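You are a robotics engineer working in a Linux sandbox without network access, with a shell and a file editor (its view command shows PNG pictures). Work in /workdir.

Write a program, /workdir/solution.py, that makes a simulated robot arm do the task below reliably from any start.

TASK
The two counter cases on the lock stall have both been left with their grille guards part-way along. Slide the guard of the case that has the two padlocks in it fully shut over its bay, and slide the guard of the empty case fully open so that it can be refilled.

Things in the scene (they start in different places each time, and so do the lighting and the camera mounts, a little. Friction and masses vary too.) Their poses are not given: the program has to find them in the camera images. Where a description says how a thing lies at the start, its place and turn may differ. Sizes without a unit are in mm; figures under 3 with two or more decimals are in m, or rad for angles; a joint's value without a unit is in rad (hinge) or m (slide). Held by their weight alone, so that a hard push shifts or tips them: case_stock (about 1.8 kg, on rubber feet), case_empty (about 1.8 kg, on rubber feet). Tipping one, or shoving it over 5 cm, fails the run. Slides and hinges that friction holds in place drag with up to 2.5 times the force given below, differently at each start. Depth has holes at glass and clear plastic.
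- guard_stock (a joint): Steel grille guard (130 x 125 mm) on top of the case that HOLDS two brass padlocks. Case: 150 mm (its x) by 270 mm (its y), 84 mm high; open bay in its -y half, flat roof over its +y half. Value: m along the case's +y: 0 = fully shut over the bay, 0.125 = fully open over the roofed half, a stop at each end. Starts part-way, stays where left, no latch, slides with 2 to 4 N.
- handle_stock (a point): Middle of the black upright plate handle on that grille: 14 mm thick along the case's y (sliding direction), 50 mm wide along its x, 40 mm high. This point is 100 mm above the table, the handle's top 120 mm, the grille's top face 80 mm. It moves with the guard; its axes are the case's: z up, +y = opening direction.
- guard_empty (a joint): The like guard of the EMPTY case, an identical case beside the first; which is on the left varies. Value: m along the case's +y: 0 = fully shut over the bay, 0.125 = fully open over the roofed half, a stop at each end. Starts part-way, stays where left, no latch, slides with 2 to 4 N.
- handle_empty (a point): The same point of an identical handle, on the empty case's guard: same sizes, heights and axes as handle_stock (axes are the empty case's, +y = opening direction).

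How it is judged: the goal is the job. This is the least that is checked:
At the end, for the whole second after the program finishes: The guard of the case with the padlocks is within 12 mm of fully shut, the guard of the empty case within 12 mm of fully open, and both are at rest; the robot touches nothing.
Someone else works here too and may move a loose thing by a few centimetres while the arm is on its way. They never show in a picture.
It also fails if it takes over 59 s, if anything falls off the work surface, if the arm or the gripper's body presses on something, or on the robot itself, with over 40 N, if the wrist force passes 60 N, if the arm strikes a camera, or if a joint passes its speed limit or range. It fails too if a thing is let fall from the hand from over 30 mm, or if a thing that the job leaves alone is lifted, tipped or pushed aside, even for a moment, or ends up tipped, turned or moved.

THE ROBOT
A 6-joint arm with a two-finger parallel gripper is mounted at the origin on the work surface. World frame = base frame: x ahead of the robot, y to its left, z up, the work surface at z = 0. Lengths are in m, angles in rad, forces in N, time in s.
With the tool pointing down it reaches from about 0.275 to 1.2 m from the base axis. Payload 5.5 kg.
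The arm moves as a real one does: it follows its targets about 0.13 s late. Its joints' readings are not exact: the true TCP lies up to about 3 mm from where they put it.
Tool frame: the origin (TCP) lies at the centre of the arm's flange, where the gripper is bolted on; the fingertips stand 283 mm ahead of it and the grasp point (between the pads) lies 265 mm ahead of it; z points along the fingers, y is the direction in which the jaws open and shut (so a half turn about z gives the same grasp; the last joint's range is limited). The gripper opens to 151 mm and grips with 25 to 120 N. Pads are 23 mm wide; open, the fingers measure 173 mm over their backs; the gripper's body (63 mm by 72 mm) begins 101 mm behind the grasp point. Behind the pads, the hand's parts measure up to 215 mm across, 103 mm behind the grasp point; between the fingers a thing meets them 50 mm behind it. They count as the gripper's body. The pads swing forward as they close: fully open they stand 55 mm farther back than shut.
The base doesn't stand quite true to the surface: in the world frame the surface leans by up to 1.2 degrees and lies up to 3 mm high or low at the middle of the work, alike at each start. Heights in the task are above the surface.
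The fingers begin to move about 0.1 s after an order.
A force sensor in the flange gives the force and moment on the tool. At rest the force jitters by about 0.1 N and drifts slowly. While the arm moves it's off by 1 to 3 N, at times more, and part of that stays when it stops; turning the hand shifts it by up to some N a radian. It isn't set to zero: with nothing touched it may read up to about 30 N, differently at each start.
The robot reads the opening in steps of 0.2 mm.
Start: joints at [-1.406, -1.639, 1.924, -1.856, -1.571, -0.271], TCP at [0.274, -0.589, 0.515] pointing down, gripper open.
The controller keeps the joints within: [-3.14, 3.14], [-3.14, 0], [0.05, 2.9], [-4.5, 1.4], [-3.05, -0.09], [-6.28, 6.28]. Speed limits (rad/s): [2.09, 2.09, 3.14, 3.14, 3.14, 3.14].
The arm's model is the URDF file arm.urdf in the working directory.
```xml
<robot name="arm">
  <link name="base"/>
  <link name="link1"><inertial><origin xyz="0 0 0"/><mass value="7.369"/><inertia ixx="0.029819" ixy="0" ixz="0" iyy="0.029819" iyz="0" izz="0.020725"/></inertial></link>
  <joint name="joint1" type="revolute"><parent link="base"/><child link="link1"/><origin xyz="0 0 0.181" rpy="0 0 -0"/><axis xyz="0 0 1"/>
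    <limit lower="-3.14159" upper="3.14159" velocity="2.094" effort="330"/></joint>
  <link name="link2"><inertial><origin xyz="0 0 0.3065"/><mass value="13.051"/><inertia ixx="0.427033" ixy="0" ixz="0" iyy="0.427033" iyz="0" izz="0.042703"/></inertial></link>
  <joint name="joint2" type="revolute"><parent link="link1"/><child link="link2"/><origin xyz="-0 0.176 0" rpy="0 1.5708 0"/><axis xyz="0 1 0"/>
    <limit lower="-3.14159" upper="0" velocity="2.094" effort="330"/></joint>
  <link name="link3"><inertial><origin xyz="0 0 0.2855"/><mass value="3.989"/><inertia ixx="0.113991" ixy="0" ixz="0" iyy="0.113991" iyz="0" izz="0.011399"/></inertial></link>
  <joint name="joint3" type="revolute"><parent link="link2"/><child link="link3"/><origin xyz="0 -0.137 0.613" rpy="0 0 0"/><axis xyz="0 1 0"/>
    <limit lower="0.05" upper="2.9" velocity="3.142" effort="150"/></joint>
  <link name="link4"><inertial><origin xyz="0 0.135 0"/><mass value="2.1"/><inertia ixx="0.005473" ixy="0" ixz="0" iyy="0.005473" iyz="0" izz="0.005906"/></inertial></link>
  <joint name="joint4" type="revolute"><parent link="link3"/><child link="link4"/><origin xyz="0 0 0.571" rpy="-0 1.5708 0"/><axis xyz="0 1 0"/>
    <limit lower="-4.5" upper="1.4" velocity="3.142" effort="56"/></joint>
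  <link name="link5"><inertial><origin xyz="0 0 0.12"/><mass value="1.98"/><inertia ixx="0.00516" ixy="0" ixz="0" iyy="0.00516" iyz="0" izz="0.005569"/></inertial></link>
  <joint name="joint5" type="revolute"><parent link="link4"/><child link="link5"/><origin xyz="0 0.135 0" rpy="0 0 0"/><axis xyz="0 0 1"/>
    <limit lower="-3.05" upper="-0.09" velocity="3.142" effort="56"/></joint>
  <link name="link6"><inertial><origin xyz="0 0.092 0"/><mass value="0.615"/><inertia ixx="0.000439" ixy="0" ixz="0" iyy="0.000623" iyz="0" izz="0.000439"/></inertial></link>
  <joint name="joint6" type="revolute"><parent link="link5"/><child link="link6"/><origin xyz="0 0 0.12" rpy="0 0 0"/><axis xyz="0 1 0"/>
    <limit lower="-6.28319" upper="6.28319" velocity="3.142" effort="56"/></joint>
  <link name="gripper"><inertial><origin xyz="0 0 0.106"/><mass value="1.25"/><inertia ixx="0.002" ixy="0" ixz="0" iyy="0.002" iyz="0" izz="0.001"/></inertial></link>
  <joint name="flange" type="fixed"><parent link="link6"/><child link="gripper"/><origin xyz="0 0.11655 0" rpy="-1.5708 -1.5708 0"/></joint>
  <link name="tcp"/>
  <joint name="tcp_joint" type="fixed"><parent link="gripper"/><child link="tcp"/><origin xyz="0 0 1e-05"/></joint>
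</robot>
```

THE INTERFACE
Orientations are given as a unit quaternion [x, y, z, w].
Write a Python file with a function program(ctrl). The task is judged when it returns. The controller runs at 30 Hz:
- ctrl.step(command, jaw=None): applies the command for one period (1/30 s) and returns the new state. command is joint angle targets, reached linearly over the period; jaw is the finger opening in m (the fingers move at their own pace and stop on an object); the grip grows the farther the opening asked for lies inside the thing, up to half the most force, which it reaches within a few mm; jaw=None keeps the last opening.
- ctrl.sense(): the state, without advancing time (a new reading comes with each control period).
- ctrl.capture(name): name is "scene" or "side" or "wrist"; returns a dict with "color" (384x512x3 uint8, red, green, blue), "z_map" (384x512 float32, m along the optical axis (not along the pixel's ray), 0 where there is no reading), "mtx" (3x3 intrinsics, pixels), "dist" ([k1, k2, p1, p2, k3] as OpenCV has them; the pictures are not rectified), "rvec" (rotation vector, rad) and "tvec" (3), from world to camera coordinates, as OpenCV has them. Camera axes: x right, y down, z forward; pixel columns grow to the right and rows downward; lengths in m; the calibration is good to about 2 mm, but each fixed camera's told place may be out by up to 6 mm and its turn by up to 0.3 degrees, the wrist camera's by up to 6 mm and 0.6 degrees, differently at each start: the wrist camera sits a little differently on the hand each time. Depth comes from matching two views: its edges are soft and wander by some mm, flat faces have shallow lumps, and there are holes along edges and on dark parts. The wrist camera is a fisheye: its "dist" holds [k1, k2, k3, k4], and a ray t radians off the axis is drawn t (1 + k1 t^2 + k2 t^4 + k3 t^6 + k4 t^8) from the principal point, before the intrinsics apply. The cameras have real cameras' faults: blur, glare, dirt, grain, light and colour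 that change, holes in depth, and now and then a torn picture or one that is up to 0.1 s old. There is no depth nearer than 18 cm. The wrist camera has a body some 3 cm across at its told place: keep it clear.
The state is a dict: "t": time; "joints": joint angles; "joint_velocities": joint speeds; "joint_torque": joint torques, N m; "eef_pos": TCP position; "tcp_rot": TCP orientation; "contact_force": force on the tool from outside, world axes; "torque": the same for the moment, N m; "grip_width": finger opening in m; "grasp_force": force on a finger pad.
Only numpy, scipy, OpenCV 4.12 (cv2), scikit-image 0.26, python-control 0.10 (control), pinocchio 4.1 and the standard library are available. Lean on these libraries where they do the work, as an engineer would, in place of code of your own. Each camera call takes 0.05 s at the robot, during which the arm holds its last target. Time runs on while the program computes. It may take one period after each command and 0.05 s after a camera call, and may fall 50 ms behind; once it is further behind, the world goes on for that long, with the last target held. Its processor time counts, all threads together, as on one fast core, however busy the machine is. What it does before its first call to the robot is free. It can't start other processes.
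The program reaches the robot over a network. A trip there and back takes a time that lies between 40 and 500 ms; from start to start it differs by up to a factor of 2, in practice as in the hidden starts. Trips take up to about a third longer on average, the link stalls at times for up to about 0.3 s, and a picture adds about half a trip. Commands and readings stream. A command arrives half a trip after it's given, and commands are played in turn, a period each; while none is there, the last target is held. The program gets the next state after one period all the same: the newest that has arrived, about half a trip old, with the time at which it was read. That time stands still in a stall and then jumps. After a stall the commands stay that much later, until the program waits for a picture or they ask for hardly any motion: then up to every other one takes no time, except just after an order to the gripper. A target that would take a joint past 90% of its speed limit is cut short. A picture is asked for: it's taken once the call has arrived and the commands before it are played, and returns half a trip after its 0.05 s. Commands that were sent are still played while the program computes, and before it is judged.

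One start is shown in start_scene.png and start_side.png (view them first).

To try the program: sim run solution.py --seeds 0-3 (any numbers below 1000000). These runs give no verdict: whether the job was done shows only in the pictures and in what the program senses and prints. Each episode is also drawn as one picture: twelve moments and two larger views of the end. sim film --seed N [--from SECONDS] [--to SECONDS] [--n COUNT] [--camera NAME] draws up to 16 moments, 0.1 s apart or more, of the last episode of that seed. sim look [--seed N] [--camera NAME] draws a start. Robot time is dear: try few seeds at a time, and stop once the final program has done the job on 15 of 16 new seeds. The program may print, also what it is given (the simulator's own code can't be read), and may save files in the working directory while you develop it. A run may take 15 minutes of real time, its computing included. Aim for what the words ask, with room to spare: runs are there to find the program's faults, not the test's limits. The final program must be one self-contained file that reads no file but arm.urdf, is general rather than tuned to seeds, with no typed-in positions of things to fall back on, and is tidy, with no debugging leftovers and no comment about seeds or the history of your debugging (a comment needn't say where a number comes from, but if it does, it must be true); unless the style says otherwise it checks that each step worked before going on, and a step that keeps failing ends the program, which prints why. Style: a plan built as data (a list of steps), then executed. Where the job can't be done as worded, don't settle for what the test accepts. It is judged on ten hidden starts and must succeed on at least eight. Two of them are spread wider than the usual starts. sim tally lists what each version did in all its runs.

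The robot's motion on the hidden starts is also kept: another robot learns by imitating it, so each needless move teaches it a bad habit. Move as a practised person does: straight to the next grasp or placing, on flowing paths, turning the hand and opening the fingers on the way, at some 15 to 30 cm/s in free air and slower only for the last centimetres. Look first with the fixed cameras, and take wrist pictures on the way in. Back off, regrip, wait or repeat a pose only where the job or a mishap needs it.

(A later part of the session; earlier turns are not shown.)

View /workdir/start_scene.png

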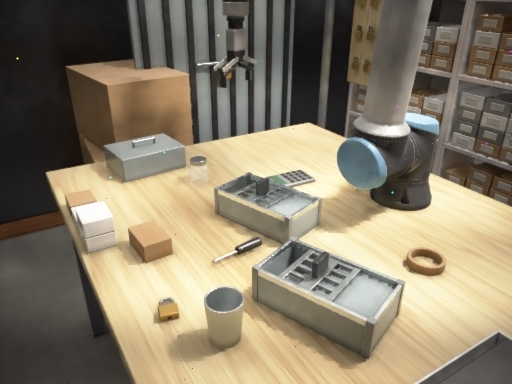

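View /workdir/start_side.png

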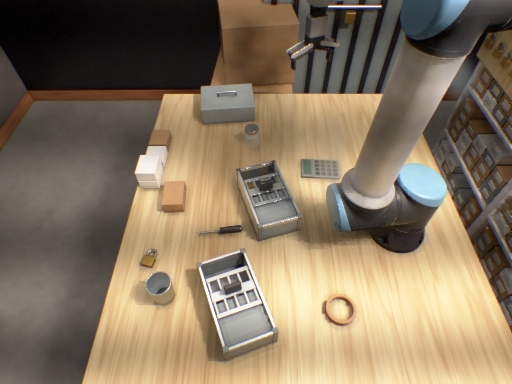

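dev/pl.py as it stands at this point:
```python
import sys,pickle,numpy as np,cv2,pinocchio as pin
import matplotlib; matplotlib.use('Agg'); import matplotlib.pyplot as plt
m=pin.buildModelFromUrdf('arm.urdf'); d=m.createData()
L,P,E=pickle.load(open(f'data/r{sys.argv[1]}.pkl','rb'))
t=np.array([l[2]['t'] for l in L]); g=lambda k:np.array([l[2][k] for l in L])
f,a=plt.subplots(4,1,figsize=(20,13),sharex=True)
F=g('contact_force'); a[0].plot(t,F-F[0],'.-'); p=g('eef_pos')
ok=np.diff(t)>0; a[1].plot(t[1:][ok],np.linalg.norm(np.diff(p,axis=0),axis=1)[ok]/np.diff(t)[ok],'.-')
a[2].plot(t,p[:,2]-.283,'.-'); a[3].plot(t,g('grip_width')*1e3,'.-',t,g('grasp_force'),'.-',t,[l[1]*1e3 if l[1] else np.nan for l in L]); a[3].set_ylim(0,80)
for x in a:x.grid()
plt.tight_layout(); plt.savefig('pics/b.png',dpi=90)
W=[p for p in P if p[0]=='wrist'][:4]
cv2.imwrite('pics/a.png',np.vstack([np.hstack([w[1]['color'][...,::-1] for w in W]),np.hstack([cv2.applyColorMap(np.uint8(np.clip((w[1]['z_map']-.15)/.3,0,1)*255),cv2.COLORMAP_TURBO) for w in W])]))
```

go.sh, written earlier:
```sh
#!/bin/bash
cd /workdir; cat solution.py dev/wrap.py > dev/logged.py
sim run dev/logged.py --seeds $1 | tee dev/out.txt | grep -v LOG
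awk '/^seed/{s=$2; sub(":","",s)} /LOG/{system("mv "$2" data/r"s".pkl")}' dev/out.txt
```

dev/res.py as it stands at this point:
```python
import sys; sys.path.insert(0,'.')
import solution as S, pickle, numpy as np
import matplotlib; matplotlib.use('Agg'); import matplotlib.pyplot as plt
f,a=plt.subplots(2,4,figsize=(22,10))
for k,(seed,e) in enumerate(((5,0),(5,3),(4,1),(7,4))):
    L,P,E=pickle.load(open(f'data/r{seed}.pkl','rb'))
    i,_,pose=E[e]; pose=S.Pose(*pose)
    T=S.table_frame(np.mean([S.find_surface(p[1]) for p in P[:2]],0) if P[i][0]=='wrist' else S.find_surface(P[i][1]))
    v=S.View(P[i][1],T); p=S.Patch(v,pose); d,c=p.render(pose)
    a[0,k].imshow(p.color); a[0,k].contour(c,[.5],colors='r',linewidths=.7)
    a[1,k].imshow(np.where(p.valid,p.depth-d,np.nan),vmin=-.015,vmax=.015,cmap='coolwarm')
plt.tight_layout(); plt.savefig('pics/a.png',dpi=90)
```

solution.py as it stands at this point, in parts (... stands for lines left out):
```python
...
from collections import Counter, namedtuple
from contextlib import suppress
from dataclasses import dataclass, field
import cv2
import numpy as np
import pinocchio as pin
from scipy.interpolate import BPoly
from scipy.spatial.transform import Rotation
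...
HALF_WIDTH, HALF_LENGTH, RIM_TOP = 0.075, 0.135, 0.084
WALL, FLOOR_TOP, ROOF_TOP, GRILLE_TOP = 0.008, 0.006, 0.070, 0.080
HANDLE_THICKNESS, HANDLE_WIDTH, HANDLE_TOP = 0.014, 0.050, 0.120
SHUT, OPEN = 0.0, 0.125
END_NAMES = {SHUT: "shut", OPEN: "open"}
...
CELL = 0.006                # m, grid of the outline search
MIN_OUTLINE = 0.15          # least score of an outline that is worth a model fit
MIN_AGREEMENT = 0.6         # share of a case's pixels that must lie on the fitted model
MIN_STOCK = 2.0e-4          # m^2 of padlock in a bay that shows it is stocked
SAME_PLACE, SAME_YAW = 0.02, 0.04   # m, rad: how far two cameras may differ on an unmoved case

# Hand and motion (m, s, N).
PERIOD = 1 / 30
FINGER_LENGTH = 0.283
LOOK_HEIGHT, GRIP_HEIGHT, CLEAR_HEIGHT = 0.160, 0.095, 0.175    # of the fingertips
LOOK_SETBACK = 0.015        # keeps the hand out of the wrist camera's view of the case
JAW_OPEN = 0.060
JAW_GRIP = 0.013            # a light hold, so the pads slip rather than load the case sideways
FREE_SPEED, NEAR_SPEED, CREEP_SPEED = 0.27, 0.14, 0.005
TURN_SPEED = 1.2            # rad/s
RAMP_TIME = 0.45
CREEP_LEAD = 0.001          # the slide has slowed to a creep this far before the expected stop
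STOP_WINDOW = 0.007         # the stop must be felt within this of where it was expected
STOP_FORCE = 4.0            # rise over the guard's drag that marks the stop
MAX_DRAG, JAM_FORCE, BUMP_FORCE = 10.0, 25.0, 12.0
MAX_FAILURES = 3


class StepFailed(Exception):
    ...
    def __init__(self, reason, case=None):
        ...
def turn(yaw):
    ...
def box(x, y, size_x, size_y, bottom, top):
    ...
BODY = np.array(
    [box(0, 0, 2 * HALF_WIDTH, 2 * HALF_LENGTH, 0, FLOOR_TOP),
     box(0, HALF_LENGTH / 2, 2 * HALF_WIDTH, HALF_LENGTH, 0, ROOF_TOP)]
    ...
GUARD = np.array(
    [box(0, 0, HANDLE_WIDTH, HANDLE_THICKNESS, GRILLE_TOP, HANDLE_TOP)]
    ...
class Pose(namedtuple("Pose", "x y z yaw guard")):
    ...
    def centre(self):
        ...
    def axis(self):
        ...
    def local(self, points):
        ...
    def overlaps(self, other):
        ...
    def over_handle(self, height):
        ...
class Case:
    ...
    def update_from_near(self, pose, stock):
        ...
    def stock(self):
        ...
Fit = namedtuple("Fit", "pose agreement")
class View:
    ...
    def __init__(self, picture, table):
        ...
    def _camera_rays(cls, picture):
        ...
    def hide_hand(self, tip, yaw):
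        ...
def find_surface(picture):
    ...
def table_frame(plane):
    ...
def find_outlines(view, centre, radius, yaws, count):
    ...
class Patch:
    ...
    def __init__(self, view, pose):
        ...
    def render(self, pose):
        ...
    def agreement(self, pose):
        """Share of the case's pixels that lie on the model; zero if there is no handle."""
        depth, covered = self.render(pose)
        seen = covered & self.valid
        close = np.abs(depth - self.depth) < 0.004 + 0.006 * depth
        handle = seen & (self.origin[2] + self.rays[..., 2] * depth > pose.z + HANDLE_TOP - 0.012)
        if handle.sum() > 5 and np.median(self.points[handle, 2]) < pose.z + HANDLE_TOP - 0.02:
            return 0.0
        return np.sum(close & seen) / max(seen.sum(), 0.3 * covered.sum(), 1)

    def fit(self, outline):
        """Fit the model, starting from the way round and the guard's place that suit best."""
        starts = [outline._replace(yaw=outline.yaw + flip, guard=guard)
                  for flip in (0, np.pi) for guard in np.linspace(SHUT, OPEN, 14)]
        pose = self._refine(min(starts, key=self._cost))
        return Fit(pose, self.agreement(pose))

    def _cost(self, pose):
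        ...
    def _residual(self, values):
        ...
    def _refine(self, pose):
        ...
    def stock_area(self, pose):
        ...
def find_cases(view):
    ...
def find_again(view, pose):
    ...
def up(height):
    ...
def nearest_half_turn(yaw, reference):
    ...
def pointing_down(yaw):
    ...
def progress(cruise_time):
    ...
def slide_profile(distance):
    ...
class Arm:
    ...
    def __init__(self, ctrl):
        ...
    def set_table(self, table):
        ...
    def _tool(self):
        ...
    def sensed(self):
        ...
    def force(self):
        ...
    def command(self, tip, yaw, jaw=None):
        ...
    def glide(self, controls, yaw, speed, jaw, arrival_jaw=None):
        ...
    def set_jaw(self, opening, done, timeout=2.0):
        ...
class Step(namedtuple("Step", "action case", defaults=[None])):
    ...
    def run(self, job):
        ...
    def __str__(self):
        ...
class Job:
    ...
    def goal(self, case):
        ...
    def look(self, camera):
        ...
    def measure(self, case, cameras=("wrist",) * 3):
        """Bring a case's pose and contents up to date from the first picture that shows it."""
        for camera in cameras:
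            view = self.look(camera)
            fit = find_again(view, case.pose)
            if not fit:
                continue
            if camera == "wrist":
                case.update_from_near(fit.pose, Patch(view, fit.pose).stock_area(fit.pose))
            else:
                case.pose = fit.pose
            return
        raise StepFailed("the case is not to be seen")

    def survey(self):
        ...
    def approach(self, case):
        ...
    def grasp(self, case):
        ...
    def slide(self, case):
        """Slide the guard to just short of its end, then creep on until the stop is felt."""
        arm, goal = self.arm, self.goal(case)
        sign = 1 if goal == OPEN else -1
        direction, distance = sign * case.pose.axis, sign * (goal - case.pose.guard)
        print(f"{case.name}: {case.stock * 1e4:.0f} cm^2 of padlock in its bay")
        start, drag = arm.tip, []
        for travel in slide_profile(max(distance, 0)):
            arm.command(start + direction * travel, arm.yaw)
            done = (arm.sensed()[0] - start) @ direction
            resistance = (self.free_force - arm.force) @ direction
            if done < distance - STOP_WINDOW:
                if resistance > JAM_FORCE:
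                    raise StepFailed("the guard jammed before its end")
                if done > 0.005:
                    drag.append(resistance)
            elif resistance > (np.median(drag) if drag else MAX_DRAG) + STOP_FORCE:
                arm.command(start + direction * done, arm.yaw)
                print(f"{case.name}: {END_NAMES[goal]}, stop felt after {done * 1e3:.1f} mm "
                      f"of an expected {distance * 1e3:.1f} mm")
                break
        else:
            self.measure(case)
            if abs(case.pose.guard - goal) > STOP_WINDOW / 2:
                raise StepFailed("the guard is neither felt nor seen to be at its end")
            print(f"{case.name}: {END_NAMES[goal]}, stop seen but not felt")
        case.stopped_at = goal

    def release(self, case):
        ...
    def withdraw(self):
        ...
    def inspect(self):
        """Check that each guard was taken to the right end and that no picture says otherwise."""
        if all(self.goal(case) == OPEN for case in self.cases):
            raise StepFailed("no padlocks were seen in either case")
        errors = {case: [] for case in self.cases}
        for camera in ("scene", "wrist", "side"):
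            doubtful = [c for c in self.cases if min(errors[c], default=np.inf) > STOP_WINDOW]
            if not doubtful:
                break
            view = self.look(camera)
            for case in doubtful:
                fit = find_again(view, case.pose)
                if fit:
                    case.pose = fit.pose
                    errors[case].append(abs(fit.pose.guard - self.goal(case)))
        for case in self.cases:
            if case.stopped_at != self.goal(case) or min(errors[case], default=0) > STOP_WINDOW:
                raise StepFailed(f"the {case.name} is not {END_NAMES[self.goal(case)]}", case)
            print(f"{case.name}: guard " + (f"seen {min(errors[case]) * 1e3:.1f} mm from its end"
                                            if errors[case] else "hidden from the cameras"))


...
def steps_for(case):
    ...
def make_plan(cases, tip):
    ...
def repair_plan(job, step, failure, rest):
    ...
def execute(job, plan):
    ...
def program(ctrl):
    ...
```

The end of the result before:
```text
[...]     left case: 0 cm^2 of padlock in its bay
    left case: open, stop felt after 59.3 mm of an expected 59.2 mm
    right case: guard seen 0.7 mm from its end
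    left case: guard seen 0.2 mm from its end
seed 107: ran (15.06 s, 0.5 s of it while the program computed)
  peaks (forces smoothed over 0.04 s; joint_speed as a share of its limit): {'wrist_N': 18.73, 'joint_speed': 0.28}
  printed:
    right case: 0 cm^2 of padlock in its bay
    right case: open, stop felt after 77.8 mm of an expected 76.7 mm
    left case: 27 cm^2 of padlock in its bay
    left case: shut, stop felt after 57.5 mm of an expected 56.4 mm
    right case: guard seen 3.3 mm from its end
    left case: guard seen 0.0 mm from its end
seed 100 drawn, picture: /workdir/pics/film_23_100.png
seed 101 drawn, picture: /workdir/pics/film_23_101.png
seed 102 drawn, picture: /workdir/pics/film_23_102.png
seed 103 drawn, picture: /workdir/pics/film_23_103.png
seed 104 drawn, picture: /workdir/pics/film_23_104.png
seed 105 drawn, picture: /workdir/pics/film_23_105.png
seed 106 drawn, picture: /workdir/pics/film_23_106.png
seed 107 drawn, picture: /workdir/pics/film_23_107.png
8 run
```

```bash
cd /workdir; dev/go.sh 104,107; python dev/pl.py 107; cp pics/b.png pics/c.png; python dev/pl.py 104; python -c "
import cv2,numpy as np
cv2.imwrite('pics/b.png',np.vstack([cv2.imread('pics/b.png')[:580],cv2.imread('pics/c.png')[:580]]))"
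```

View /workdir/pics/b.png

```text
seed 104: ran (15.8 s, 0.67 s of it while the program computed)
  peaks (forces smoothed over 0.04 s; joint_speed as a share of its limit): {'wrist_N': 12.37, 'joint_speed': 0.31}
  printed:
      survey x414.4 y-146.4 z0.4 yaw20.6 g76.3 ag0.89 | x557.6 y292.2 z0.2 yaw4.0 g55.4 ag0.83
         brass 0
         brass 2342
      t2.93 wrist x420.2 y-152.8 z-0.7 yaw19.8 g77.4 ag0.95 cpu0.11
         brass 0
      t4.42 wrist x419.3 y-152.0 z-0.7 yaw19.7 g77.5 ag0.95 cpu0.13
         brass 0
    right case: 0 cm^2 of padlock in its bay
      t7.15 wrist x417.1 y-146.9 z-0.4 yaw20.1 g125.4 ag0.96 cpu0.13
         brass 0
    right case: open, stop seen but not felt
      t9.91 wrist x565.5 y289.4 z0.8 yaw2.8 g55.0 ag0.89 cpu0.11
         brass 2241
      t11.38 wrist x565.1 y289.9 z0.7 yaw2.8 g55.7 ag0.87 cpu0.12
         brass 2510
    left case: 24 cm^2 of padlock in its bay
    left case: shut, stop felt after 56.7 mm of an expected 55.7 mm
      t14.30 scene x417.1 y-143.7 z0.3 yaw21.1 g125.4 ag0.94 cpu0.08
      t14.30 scene x564.2 y289.9 z0.1 yaw3.9 g0.5 ag0.94 cpu0.21
    right case: guard seen 0.4 mm from its end
    left case: guard seen 0.5 mm from its end
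seed 107: ran (15.11 s, 0.57 s of it while the program computed)
  peaks (forces smoothed over 0.04 s; joint_speed as a share of its limit): {'wrist_N': 18.86, 'joint_speed': 0.28}
  printed:
      survey x466.3 y-122.9 z0.1 yaw20.5 g50.2 ag0.88 | x574.6 y319.1 z-0.1 yaw33.3 g57.7 ag0.85
         brass 0
         brass 2239
      t3.01 wrist x467.1 y-127.4 z-3.2 yaw19.0 g49.0 ag0.95 cpu0.10
         brass 0
      t4.72 wrist x466.6 y-127.3 z-3.3 yaw18.8 g48.4 ag0.95 cpu0.14
         brass 0
    right case: 0 cm^2 of padlock in its bay
    right case: open, stop felt after 77.7 mm of an expected 76.6 mm
      t9.28 wrist x577.4 y318.1 z-1.2 yaw32.2 g56.9 ag0.87 cpu0.10
         brass 2721
      t10.72 wrist x576.9 y317.8 z-1.4 yaw32.3 g56.4 ag0.87 cpu0.12
         brass 2693
    left case: 27 cm^2 of padlock in its bay
    left case: shut, stop felt after 57.4 mm of an expected 56.4 mm
      t13.62 scene x463.7 y-130.6 z0.2 yaw19.9 g121.4 ag0.94 cpu0.07
      t13.62 scene x575.8 y312.4 z0.2 yaw33.0 g0.2 ag0.94 cpu0.16
    right case: guard seen 3.6 mm from its end
    left case: guard seen 0.2 mm from its end
seed 104 drawn, picture: /workdir/pics/film_25_104.png
seed 107 drawn, picture: /workdir/pics/film_25_107.png
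2 run
```

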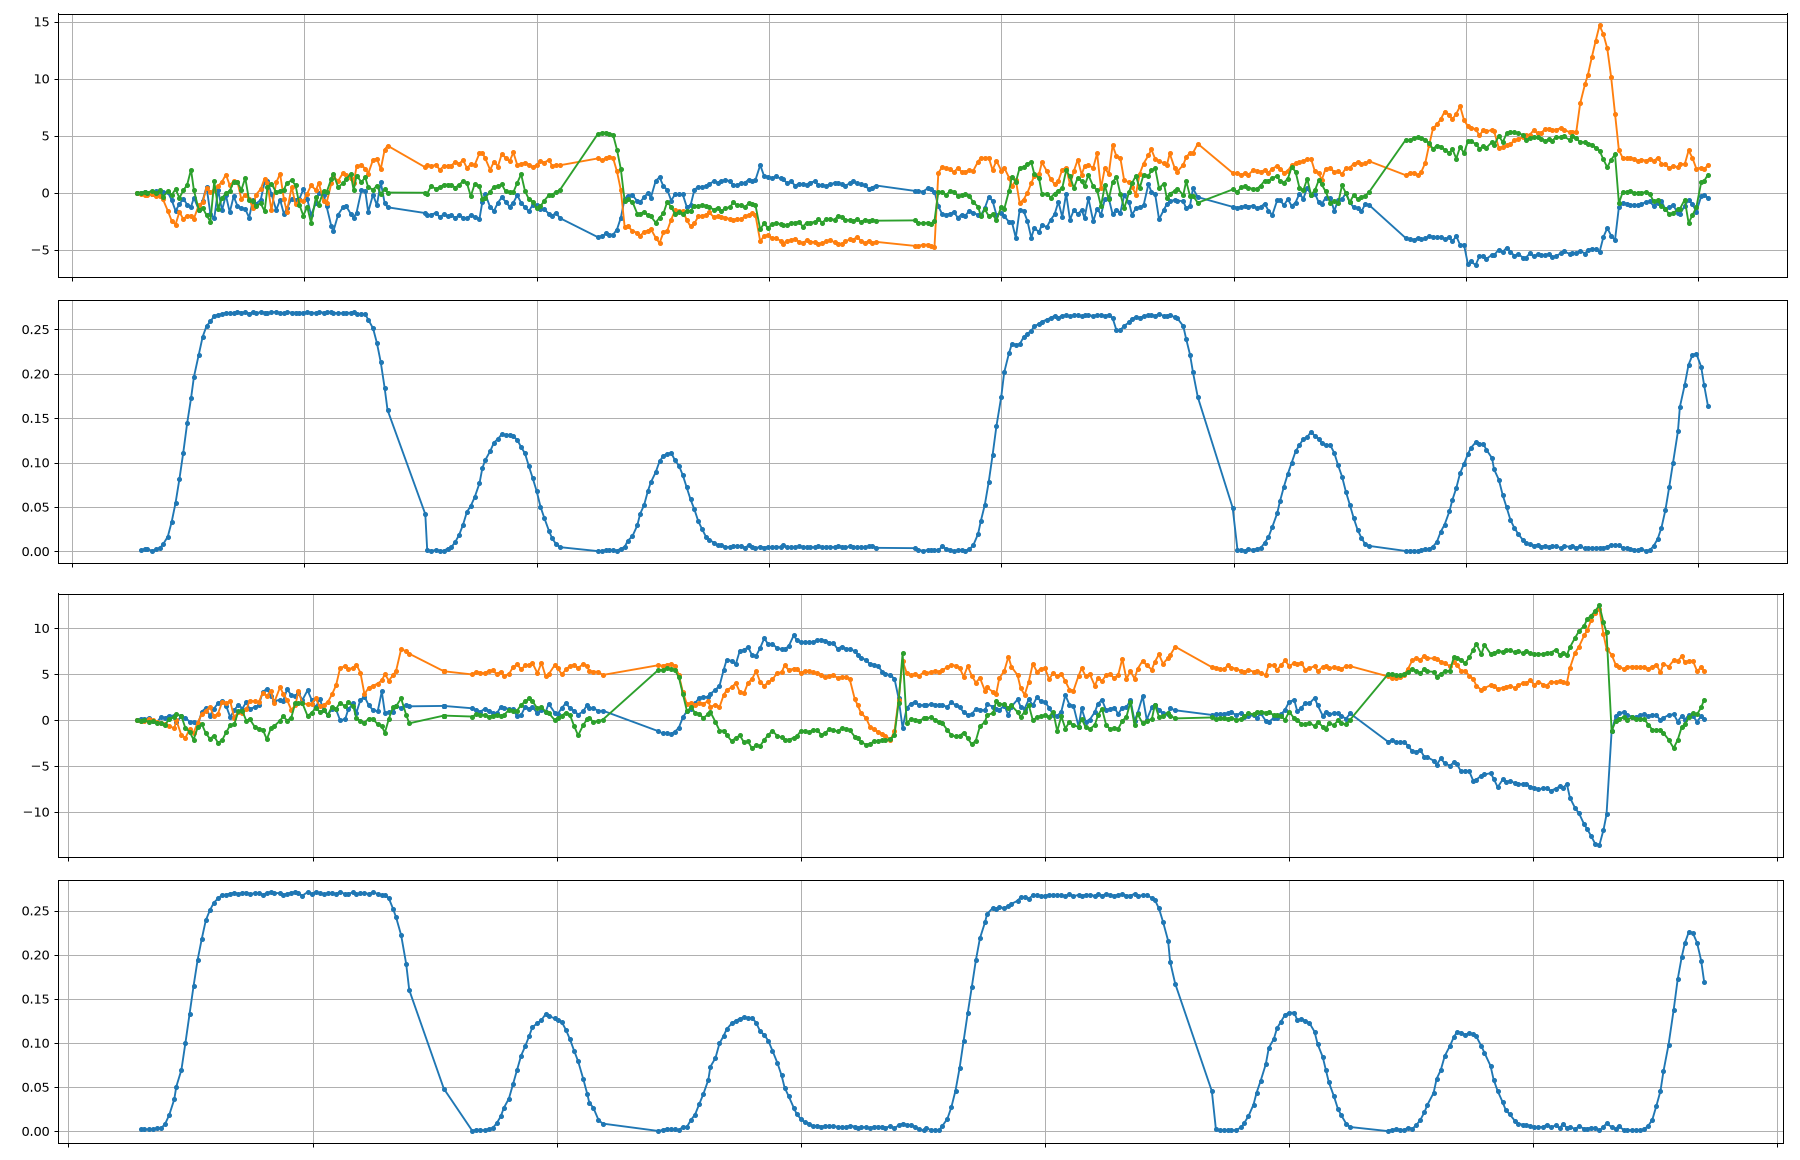

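```bash
cd /workdir; python - <<'E'
s=open('solution.py').read()
def rep(a,b):
    global s
    assert s.count(a)==1,a
    s=s.replace(a,b)
rep('''                arm.command(start + direction * done, arm.yaw)
''','')
rep('''            arm.command(start + direction * travel, arm.yaw)
''','''            press = min(travel, PRESS_DEPTH) + PRESS_SLOPE * travel
            arm.command(start + direction * travel - up(press), arm.yaw)
''')
rep('''STOP_WINDOW = ''','''PRESS_DEPTH, PRESS_SLOPE = 0.0006, 0.008    # bearing down on the handle keeps the case planted
STOP_WINDOW = ''')
open('solution.py','w').write(s)
E
cat > dev/pf.py <<'E'
import sys,pickle,numpy as np
import matplotlib; matplotlib.use('Agg'); import matplotlib.pyplot as plt
from scipy.spatial.transform import Rotation as R
S=sys.argv[1:]; f,a=plt.subplots(len(S),2,figsize=(18,3*len(S)))
for k,s in enumerate(S):
    L,P,E=pickle.load(open(f'data/r{s}.pkl','rb')); g=lambda k:np.array([l[2][k] for l in L])
    h=np.flatnonzero(g('grasp_force')>1)
    for j,i in enumerate(np.split(h,np.flatnonzero(np.diff(h)>5)+1)[:2]):
        i=np.arange(i[0]-2,i[-1]+8); F=g('contact_force')[i]; F=R.from_quat(g('tcp_rot')[i]).inv().apply(F-F[0])*[1,-1,-1]
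        p=g('eef_pos')[i]; a[k,j].plot(g('t')[i],F,'.-',g('t')[i],np.linalg.norm(p-p[2],axis=1)*200,'k'); a[k,j].grid(); a[k,j].set_title(s)
plt.tight_layout(); plt.savefig('pics/b.png',dpi=90)
E
dev/go.sh 103,104,107,7 | grep -v -e brass -e cm; python dev/pf.py 103 104 107 7
```

View /workdir/pics/b.png

```text
seed 103: ran (14.47 s, 0.63 s of it while the program computed)
  peaks (forces smoothed over 0.04 s; joint_speed as a share of its limit): {'wrist_N': 37.11, 'joint_speed': 0.26}
  printed:
      survey x514.9 y118.9 z0.3 yaw6.4 g81.9 ag0.88 | x503.0 y-274.9 z0.1 yaw-0.3 g48.0 ag0.86
      t2.62 wrist x505.5 y-283.5 z1.3 yaw-1.5 g46.5 ag0.88 cpu0.09
      t4.09 wrist x505.6 y-282.9 z1.1 yaw-1.4 g42.7 ag0.89 cpu0.12
    right case: shut, stop felt after 43.5 mm of an expected 42.7 mm
      t8.72 wrist x518.9 y110.9 z1.2 yaw5.2 g81.7 ag0.95 cpu0.09
      t10.17 wrist x518.7 y111.2 z1.1 yaw5.4 g79.3 ag0.95 cpu0.12
    left case: open, stop felt after 46.7 mm of an expected 45.7 mm
      t12.97 scene x506.0 y-281.4 z-0.3 yaw-0.4 g2.1 ag0.89 cpu0.08
      t12.97 scene x518.2 y112.0 z-0.2 yaw6.5 g124.3 ag0.95 cpu0.12
    right case: guard seen 2.1 mm from its end
    left case: guard seen 0.7 mm from its end
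seed 104: ran (15.26 s, 0.83 s of it while the program computed)
  peaks (forces smoothed over 0.04 s; joint_speed as a share of its limit): {'wrist_N': 29.23, 'joint_speed': 0.31}
  printed:
      survey x414.4 y-146.4 z0.4 yaw20.6 g76.3 ag0.89 | x557.6 y292.2 z0.2 yaw4.0 g55.4 ag0.83
      t3.05 wrist x420.2 y-152.8 z-0.7 yaw19.7 g77.5 ag0.95 cpu0.09
      t4.54 wrist x419.4 y-152.0 z-0.6 yaw19.8 g77.2 ag0.95 cpu0.14
    right case: open, stop felt after 48.0 mm of an expected 47.8 mm
      t8.88 wrist x565.4 y289.7 z0.9 yaw2.8 g54.8 ag0.89 cpu0.09
      t10.35 wrist x565.0 y289.8 z0.7 yaw2.8 g55.6 ag0.88 cpu0.13
    left case: shut, stop felt after 56.8 mm of an expected 55.6 mm
      t13.25 scene x418.8 y-147.9 z0.1 yaw21.0 g114.8 ag0.92 cpu0.09
      t13.25 scene x564.4 y290.4 z0.0 yaw3.9 g0.4 ag0.94 cpu0.24
      t13.65 wrist None cpu0.06
      t13.84 side x415.5 y-144.9 z0.7 yaw21.2 g124.7 ag0.94 cpu0.07
    right case: guard seen 0.3 mm from its end
    left case: guard seen 0.4 mm from its end
seed 107: ran (15.05 s, 0.55 s of it while the program computed)
  peaks (forces smoothed over 0.04 s; joint_speed as a share of its limit): {'wrist_N': 36.17, 'joint_speed': 0.28}
  printed:
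      survey x466.3 y-122.9 z0.1 yaw20.5 g50.2 ag0.88 | x574.6 y319.1 z-0.1 yaw33.3 g57.7 ag0.85
      t3.01 wrist x467.1 y-127.4 z-3.2 yaw19.0 g49.0 ag0.95 cpu0.11
      t4.72 wrist x466.6 y-127.3 z-3.3 yaw18.8 g48.4 ag0.95 cpu0.15
    right case: open, stop felt after 77.2 mm of an expected 76.6 mm
      t9.27 wrist x577.4 y318.2 z-1.2 yaw32.2 g56.9 ag0.87 cpu0.08
      t10.63 wrist x576.8 y317.8 z-1.4 yaw32.4 g56.0 ag0.87 cpu0.11
    left case: shut, stop felt after 57.5 mm of an expected 56.0 mm
      t13.52 scene x464.7 y-130.6 z0.3 yaw19.6 g121.9 ag0.95 cpu0.10
      t13.52 scene x575.9 y312.6 z0.3 yaw33.1 g-0.0 ag0.94 cpu0.22
    right case: guard seen 3.1 mm from its end
    left case: guard seen 0.0 mm from its end
seed 7: ran (15.61 s, 0.71 s of it while the program computed)
  peaks (forces smoothed over 0.04 s; joint_speed as a share of its limit): {'wrist_N': 47.43, 'joint_speed': 0.29}
  printed:
      survey x515.8 y131.8 z0.4 yaw16.9 g70.0 ag0.87 | x429.1 y-202.5 z0.1 yaw-24.8 g74.9 ag0.86
      t3.08 wrist x430.0 y-208.0 z0.6 yaw-25.6 g76.1 ag0.86 cpu0.10
      t4.56 wrist x430.1 y-207.8 z0.4 yaw-25.7 g76.8 ag0.86 cpu0.13
    right case: shut, stop felt after 78.4 mm of an expected 76.8 mm
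      t9.08 wrist x516.6 y128.6 z0.5 yaw16.3 g69.7 ag0.95 cpu0.11
      t10.54 wrist x516.6 y129.2 z0.4 yaw16.2 g70.5 ag0.94 cpu0.15
    left case: open, stop felt after 54.8 mm of an expected 54.5 mm
      t14.11 scene x423.1 y-200.5 z0.0 yaw-25.3 g-0.7 ag0.68 cpu0.08
      t14.11 scene x510.0 y134.4 z0.0 yaw16.9 g125.1 ag0.96 cpu0.16
    right case: guard seen 0.7 mm from its end
    left case: guard seen 0.1 mm from its end
seed 7 drawn, picture: /workdir/pics/film_29_7.png
seed 103 drawn, picture: /workdir/pics/film_29_103.png
seed 104 drawn, picture: /workdir/pics/film_29_104.png
seed 107 drawn, picture: /workdir/pics/film_29_107.png
4 run
```

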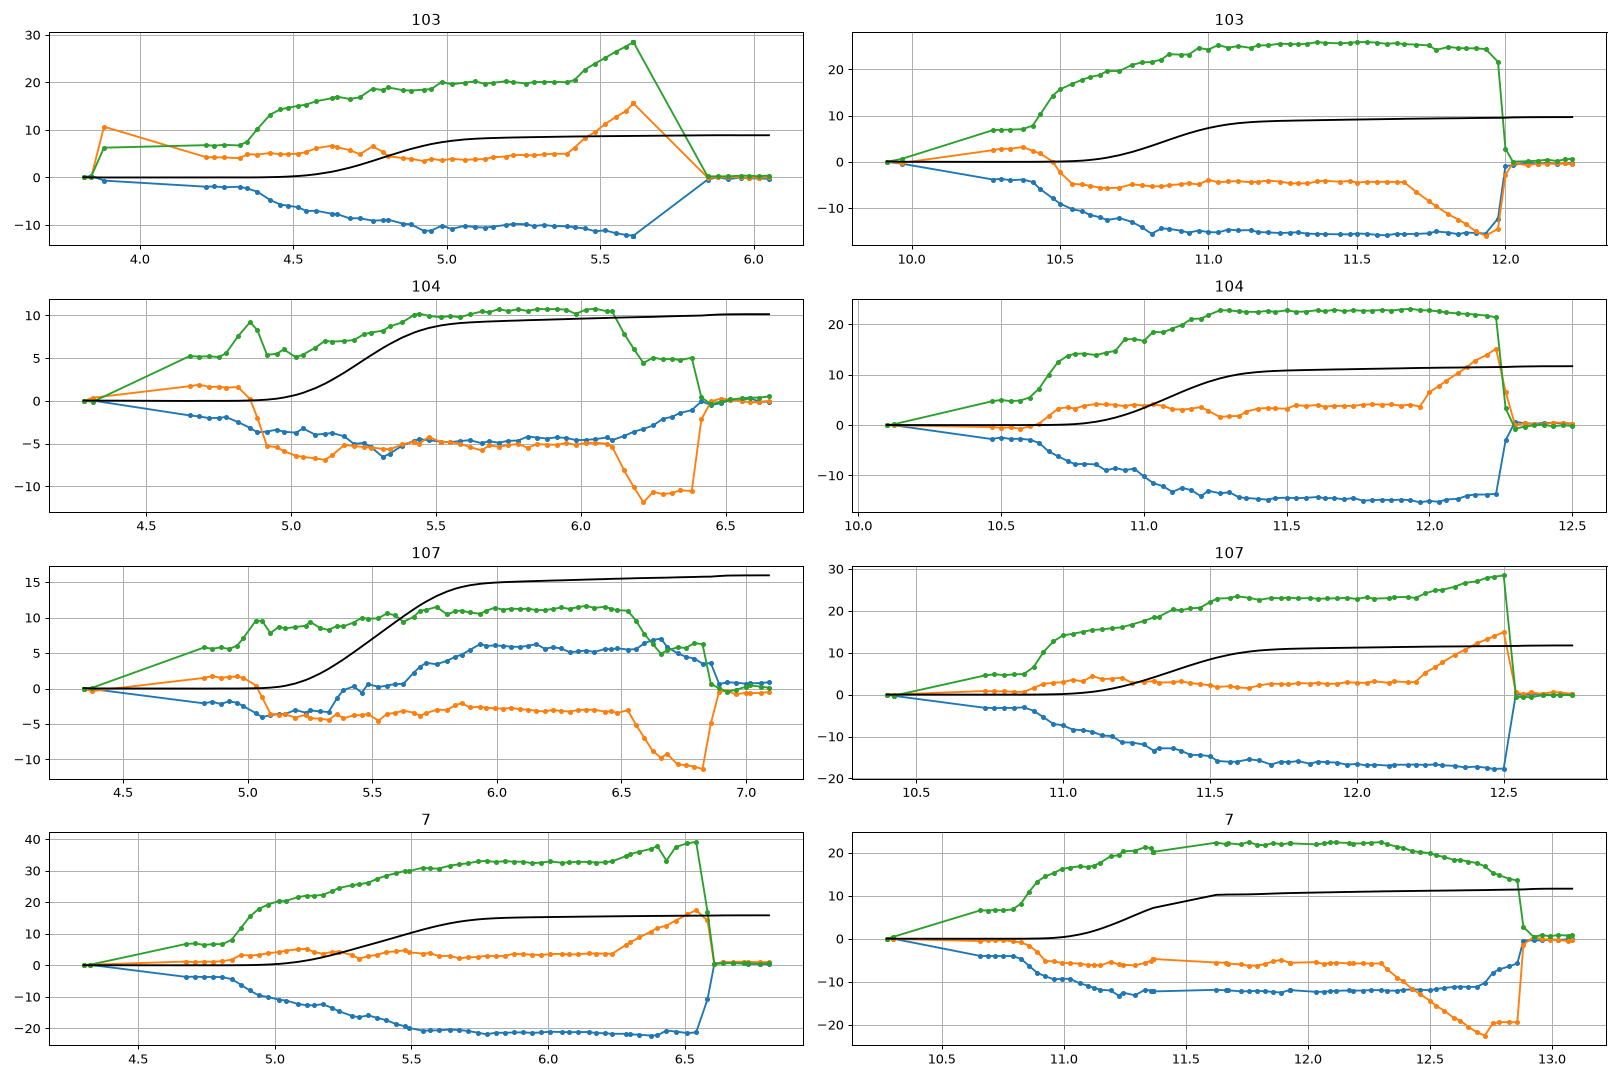

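```bash
cd /workdir; sed -i 's/((5,0),(5,3),(4,1),(7,4))/((104,4),(107,4),(103,4),(104,7))/' dev/res.py; python dev/res.py
```

View /workdir/pics/a.png

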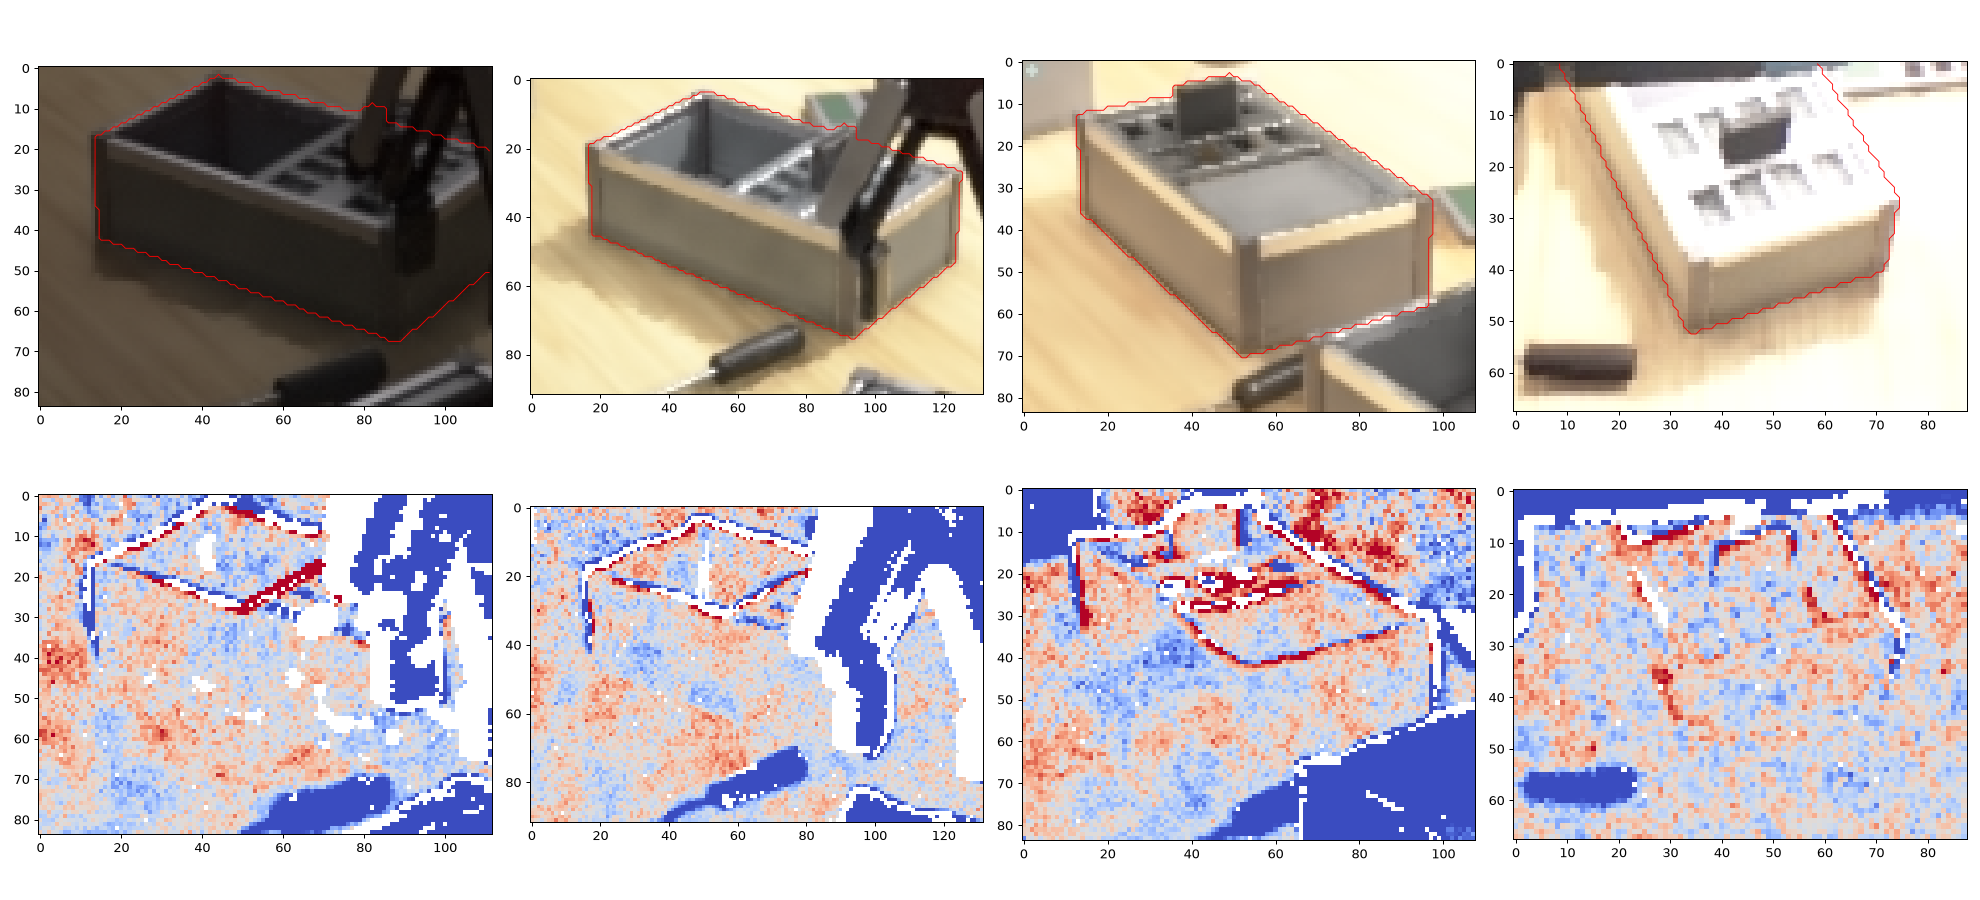

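```bash
cd /workdir; python - <<'E'
s=open('solution.py').read()
def rep(a,b):
    global s
    assert s.count(a)==1,a
    s=s.replace(a,b)
rep('''PRESS_DEPTH, PRESS_SLOPE = 0.0006, 0.008    # bearing down on the handle keeps the case planted
''','''PRESS_FORCE = 8.0           # bearing down on the handle keeps the case planted
GIVE_RATE, MAX_GIVE = 8e-5, 0.004   # m/s per N, m: how the hand yields across the slide
''')
rep('''        start, drag = arm.tip, []
''','''        start, give, drag = arm.tip, np.zeros(3), []
''')
rep('''            press = min(travel, PRESS_DEPTH) + PRESS_SLOPE * travel
            arm.command(start + direction * travel - up(press), arm.yaw)
''','''            last_reading = arm.state["t"]
            arm.command(start + direction * travel + give, arm.yaw)
            if arm.state["t"] == last_reading:
                continue
''')
rep('''            resistance = (self.free_force - arm.force) @ direction
''','''            load = arm.force - self.free_force
            resistance = -load @ direction
            excess = load + resistance * direction - up(PRESS_FORCE)
            give = np.clip(give + GIVE_RATE * PERIOD * excess, -MAX_GIVE, MAX_GIVE)
''')
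rep('''        """Slide the guard to just short of its end, then creep on until the stop is felt."""
''','''        """Slide the guard to just short of its end, then creep on until the stop is felt.

        Across the slide the hand yields, aiming at no side load and a light downward press.
        """
''')
rep('''        handle = seen & (self.origin[2] + self.rays[..., 2] * depth > pose.z + HANDLE_TOP - 0.012)
''','''        handle = seen & self._handle_top(pose, depth)
''')
rep('''    def fit(self, outline):''','''    def shows_handle(self, pose):
        handle = self._handle_top(pose, self.render(pose)[0])
        return np.sum(handle & self.valid) > 0.5 * handle.sum()

    def _handle_top(self, pose, depth):
        return self.origin[2] + self.rays[..., 2] * depth > pose.z + HANDLE_TOP - 0.012

    def fit(self, outline):''')
rep('''                if fit:
                    case.pose = fit.pose
                    errors''','''                if fit and Patch(view, fit.pose).shows_handle(fit.pose):
                    case.pose = fit.pose
                    errors''')
rep('''JAW_GRIP = 0.013            # a light hold, so the pads slip rather than load the case sideways''','''JAW_GRIP = 0.013            # a light hold on the handle''')
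open('solution.py','w').write(s)
E
dev/go.sh 103,104,107,7 | grep -v -e brass -e cm; python dev/pf.py 103 104 107 7
```

View /workdir/pics/b.png

```text
seed 103: ran (14.57 s, 0.6 s of it while the program computed)
  peaks (forces smoothed over 0.04 s; joint_speed as a share of its limit): {'wrist_N': 26.2, 'joint_speed': 0.26}
  printed:
      survey x514.9 y118.9 z0.3 yaw6.4 g81.9 ag0.88 | x503.0 y-274.9 z0.1 yaw-0.3 g48.0 ag0.86
      t2.62 wrist x505.5 y-283.5 z1.3 yaw-1.5 g46.5 ag0.88 cpu0.10
      t4.09 wrist x505.6 y-282.9 z1.1 yaw-1.4 g42.7 ag0.89 cpu0.12
    right case: shut, stop felt after 43.6 mm of an expected 42.7 mm
      t8.85 wrist x519.0 y110.8 z1.3 yaw5.3 g81.8 ag0.95 cpu0.10
      t10.28 wrist x518.7 y111.2 z1.1 yaw5.4 g79.3 ag0.95 cpu0.13
    left case: open, stop felt after 46.7 mm of an expected 45.7 mm
      t13.08 scene x505.3 y-281.4 z-0.2 yaw-0.2 g2.0 ag0.88 cpu0.09
      t13.08 scene x517.8 y112.2 z-0.0 yaw6.6 g125.2 ag0.95 cpu0.13
    right case: guard seen 2.0 mm from its end
    left case: guard seen 0.2 mm from its end
seed 104: ran (15.02 s, 0.77 s of it while the program computed)
  peaks (forces smoothed over 0.04 s; joint_speed as a share of its limit): {'wrist_N': 13.38, 'joint_speed': 0.31}
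  printed:
      survey x414.4 y-146.4 z0.4 yaw20.6 g76.3 ag0.89 | x557.6 y292.2 z0.2 yaw4.0 g55.4 ag0.83
      t3.05 wrist x420.2 y-152.8 z-0.7 yaw19.7 g77.5 ag0.95 cpu0.09
      t4.54 wrist x419.4 y-152.0 z-0.6 yaw19.8 g77.2 ag0.95 cpu0.11
    right case: open, stop felt after 47.9 mm of an expected 47.8 mm
      t8.76 wrist x565.7 y289.5 z0.8 yaw2.8 g55.1 ag0.89 cpu0.08
      t10.20 wrist x565.1 y289.8 z0.8 yaw2.8 g55.8 ag0.87 cpu0.13
    left case: shut, stop felt after 56.8 mm of an expected 55.8 mm
      t13.07 scene x418.7 y-148.0 z0.3 yaw21.2 g124.5 ag0.94 cpu0.06
      t13.07 scene x564.3 y290.2 z0.1 yaw4.0 g0.1 ag0.94 cpu0.21
      t13.43 wrist None cpu0.06
      t13.62 side x414.5 y-145.9 z0.3 yaw20.9 g125.2 ag0.93 cpu0.07
    right case: guard seen 0.2 mm from its end
    left case: guard seen 0.1 mm from its end
seed 107: ran (22.46 s, 1.1 s of it while the program computed)
  peaks (forces smoothed over 0.04 s; joint_speed as a share of its limit): {'wrist_N': 16.6, 'joint_speed': 0.29}
  printed:
      survey x466.3 y-122.9 z0.1 yaw20.5 g50.2 ag0.88 | x574.6 y319.1 z-0.1 yaw33.3 g57.7 ag0.85
      t3.01 wrist x467.1 y-127.4 z-3.2 yaw19.0 g49.0 ag0.95 cpu0.08
      t4.72 wrist x466.6 y-127.3 z-3.3 yaw18.8 g48.4 ag0.95 cpu0.11
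    right case: open, stop felt after 77.1 mm of an expected 76.6 mm
      t9.22 wrist x577.4 y318.1 z-1.2 yaw32.3 g56.9 ag0.88 cpu0.09
      t10.65 wrist x576.8 y317.7 z-1.4 yaw32.3 g56.2 ag0.87 cpu0.13
    left case: shut, stop felt after 57.4 mm of an expected 56.2 mm
      t13.54 scene x464.8 y-130.9 z-0.0 yaw19.7 g122.4 ag0.95 cpu0.08
      t13.54 scene x575.5 y312.7 z0.2 yaw33.1 g0.1 ag0.94 cpu0.17
      t13.89 wrist x459.6 y-113.8 z-7.4 yaw19.1 g115.5 ag0.93 cpu0.10
      t14.15 side x466.6 y-121.5 z-0.2 yaw20.5 g125.2 ag0.95 cpu0.06
    inspect failed: the right case is not open
      t16.24 wrist x466.2 y-126.7 z-3.6 yaw19.1 g124.5 ag0.95 cpu0.10
      t17.63 wrist x465.5 y-126.6 z-3.6 yaw19.1 g123.8 ag0.96 cpu0.14
      t19.58 wrist x464.2 y-121.8 z-3.7 yaw19.3 g124.9 ag0.96 cpu0.13
    right case: open, stop seen but not felt
      t20.88 scene x463.0 y-125.0 z0.1 yaw19.8 g123.9 ag0.94 cpu0.11
      t20.88 scene x575.7 y312.8 z0.2 yaw33.0 g0.2 ag0.94 cpu0.21
    right case: guard seen 1.1 mm from its end
    left case: guard seen 0.2 mm from its end
seed 7: ran (15.61 s, 0.62 s of it while the program computed)
  peaks (forces smoothed over 0.04 s; joint_speed as a share of its limit): {'wrist_N': 20.73, 'joint_speed': 0.29}
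  printed:
      survey x515.8 y131.8 z0.4 yaw16.9 g70.0 ag0.87 | x429.1 y-202.5 z0.1 yaw-24.8 g74.9 ag0.86
      t3.08 wrist x430.0 y-208.0 z0.6 yaw-25.6 g76.1 ag0.86 cpu0.10
      t4.56 wrist x430.1 y-207.8 z0.4 yaw-25.7 g76.8 ag0.86 cpu0.11
    right case: shut, stop felt after 78.4 mm of an expected 76.8 mm
      t9.18 wrist x516.8 y128.6 z0.5 yaw16.3 g69.8 ag0.94 cpu0.07
      t10.59 wrist x516.7 y129.1 z0.5 yaw16.2 g70.6 ag0.95 cpu0.13
    left case: open, stop felt after 54.7 mm of an expected 54.4 mm
      t14.11 scene x423.1 y-200.5 z0.1 yaw-25.4 g-0.2 ag0.68 cpu0.07
      t14.11 scene x509.6 y134.8 z0.0 yaw17.0 g125.4 ag0.96 cpu0.16
    right case: guard seen 0.2 mm from its end
    left case: guard seen 0.4 mm from its end
seed 7 drawn, picture: /workdir/pics/film_33_7.png
seed 103 drawn, picture: /workdir/pics/film_33_103.png
seed 104 drawn, picture: /workdir/pics/film_33_104.png
seed 107 drawn, picture: /workdir/pics/film_33_107.png
4 run
```

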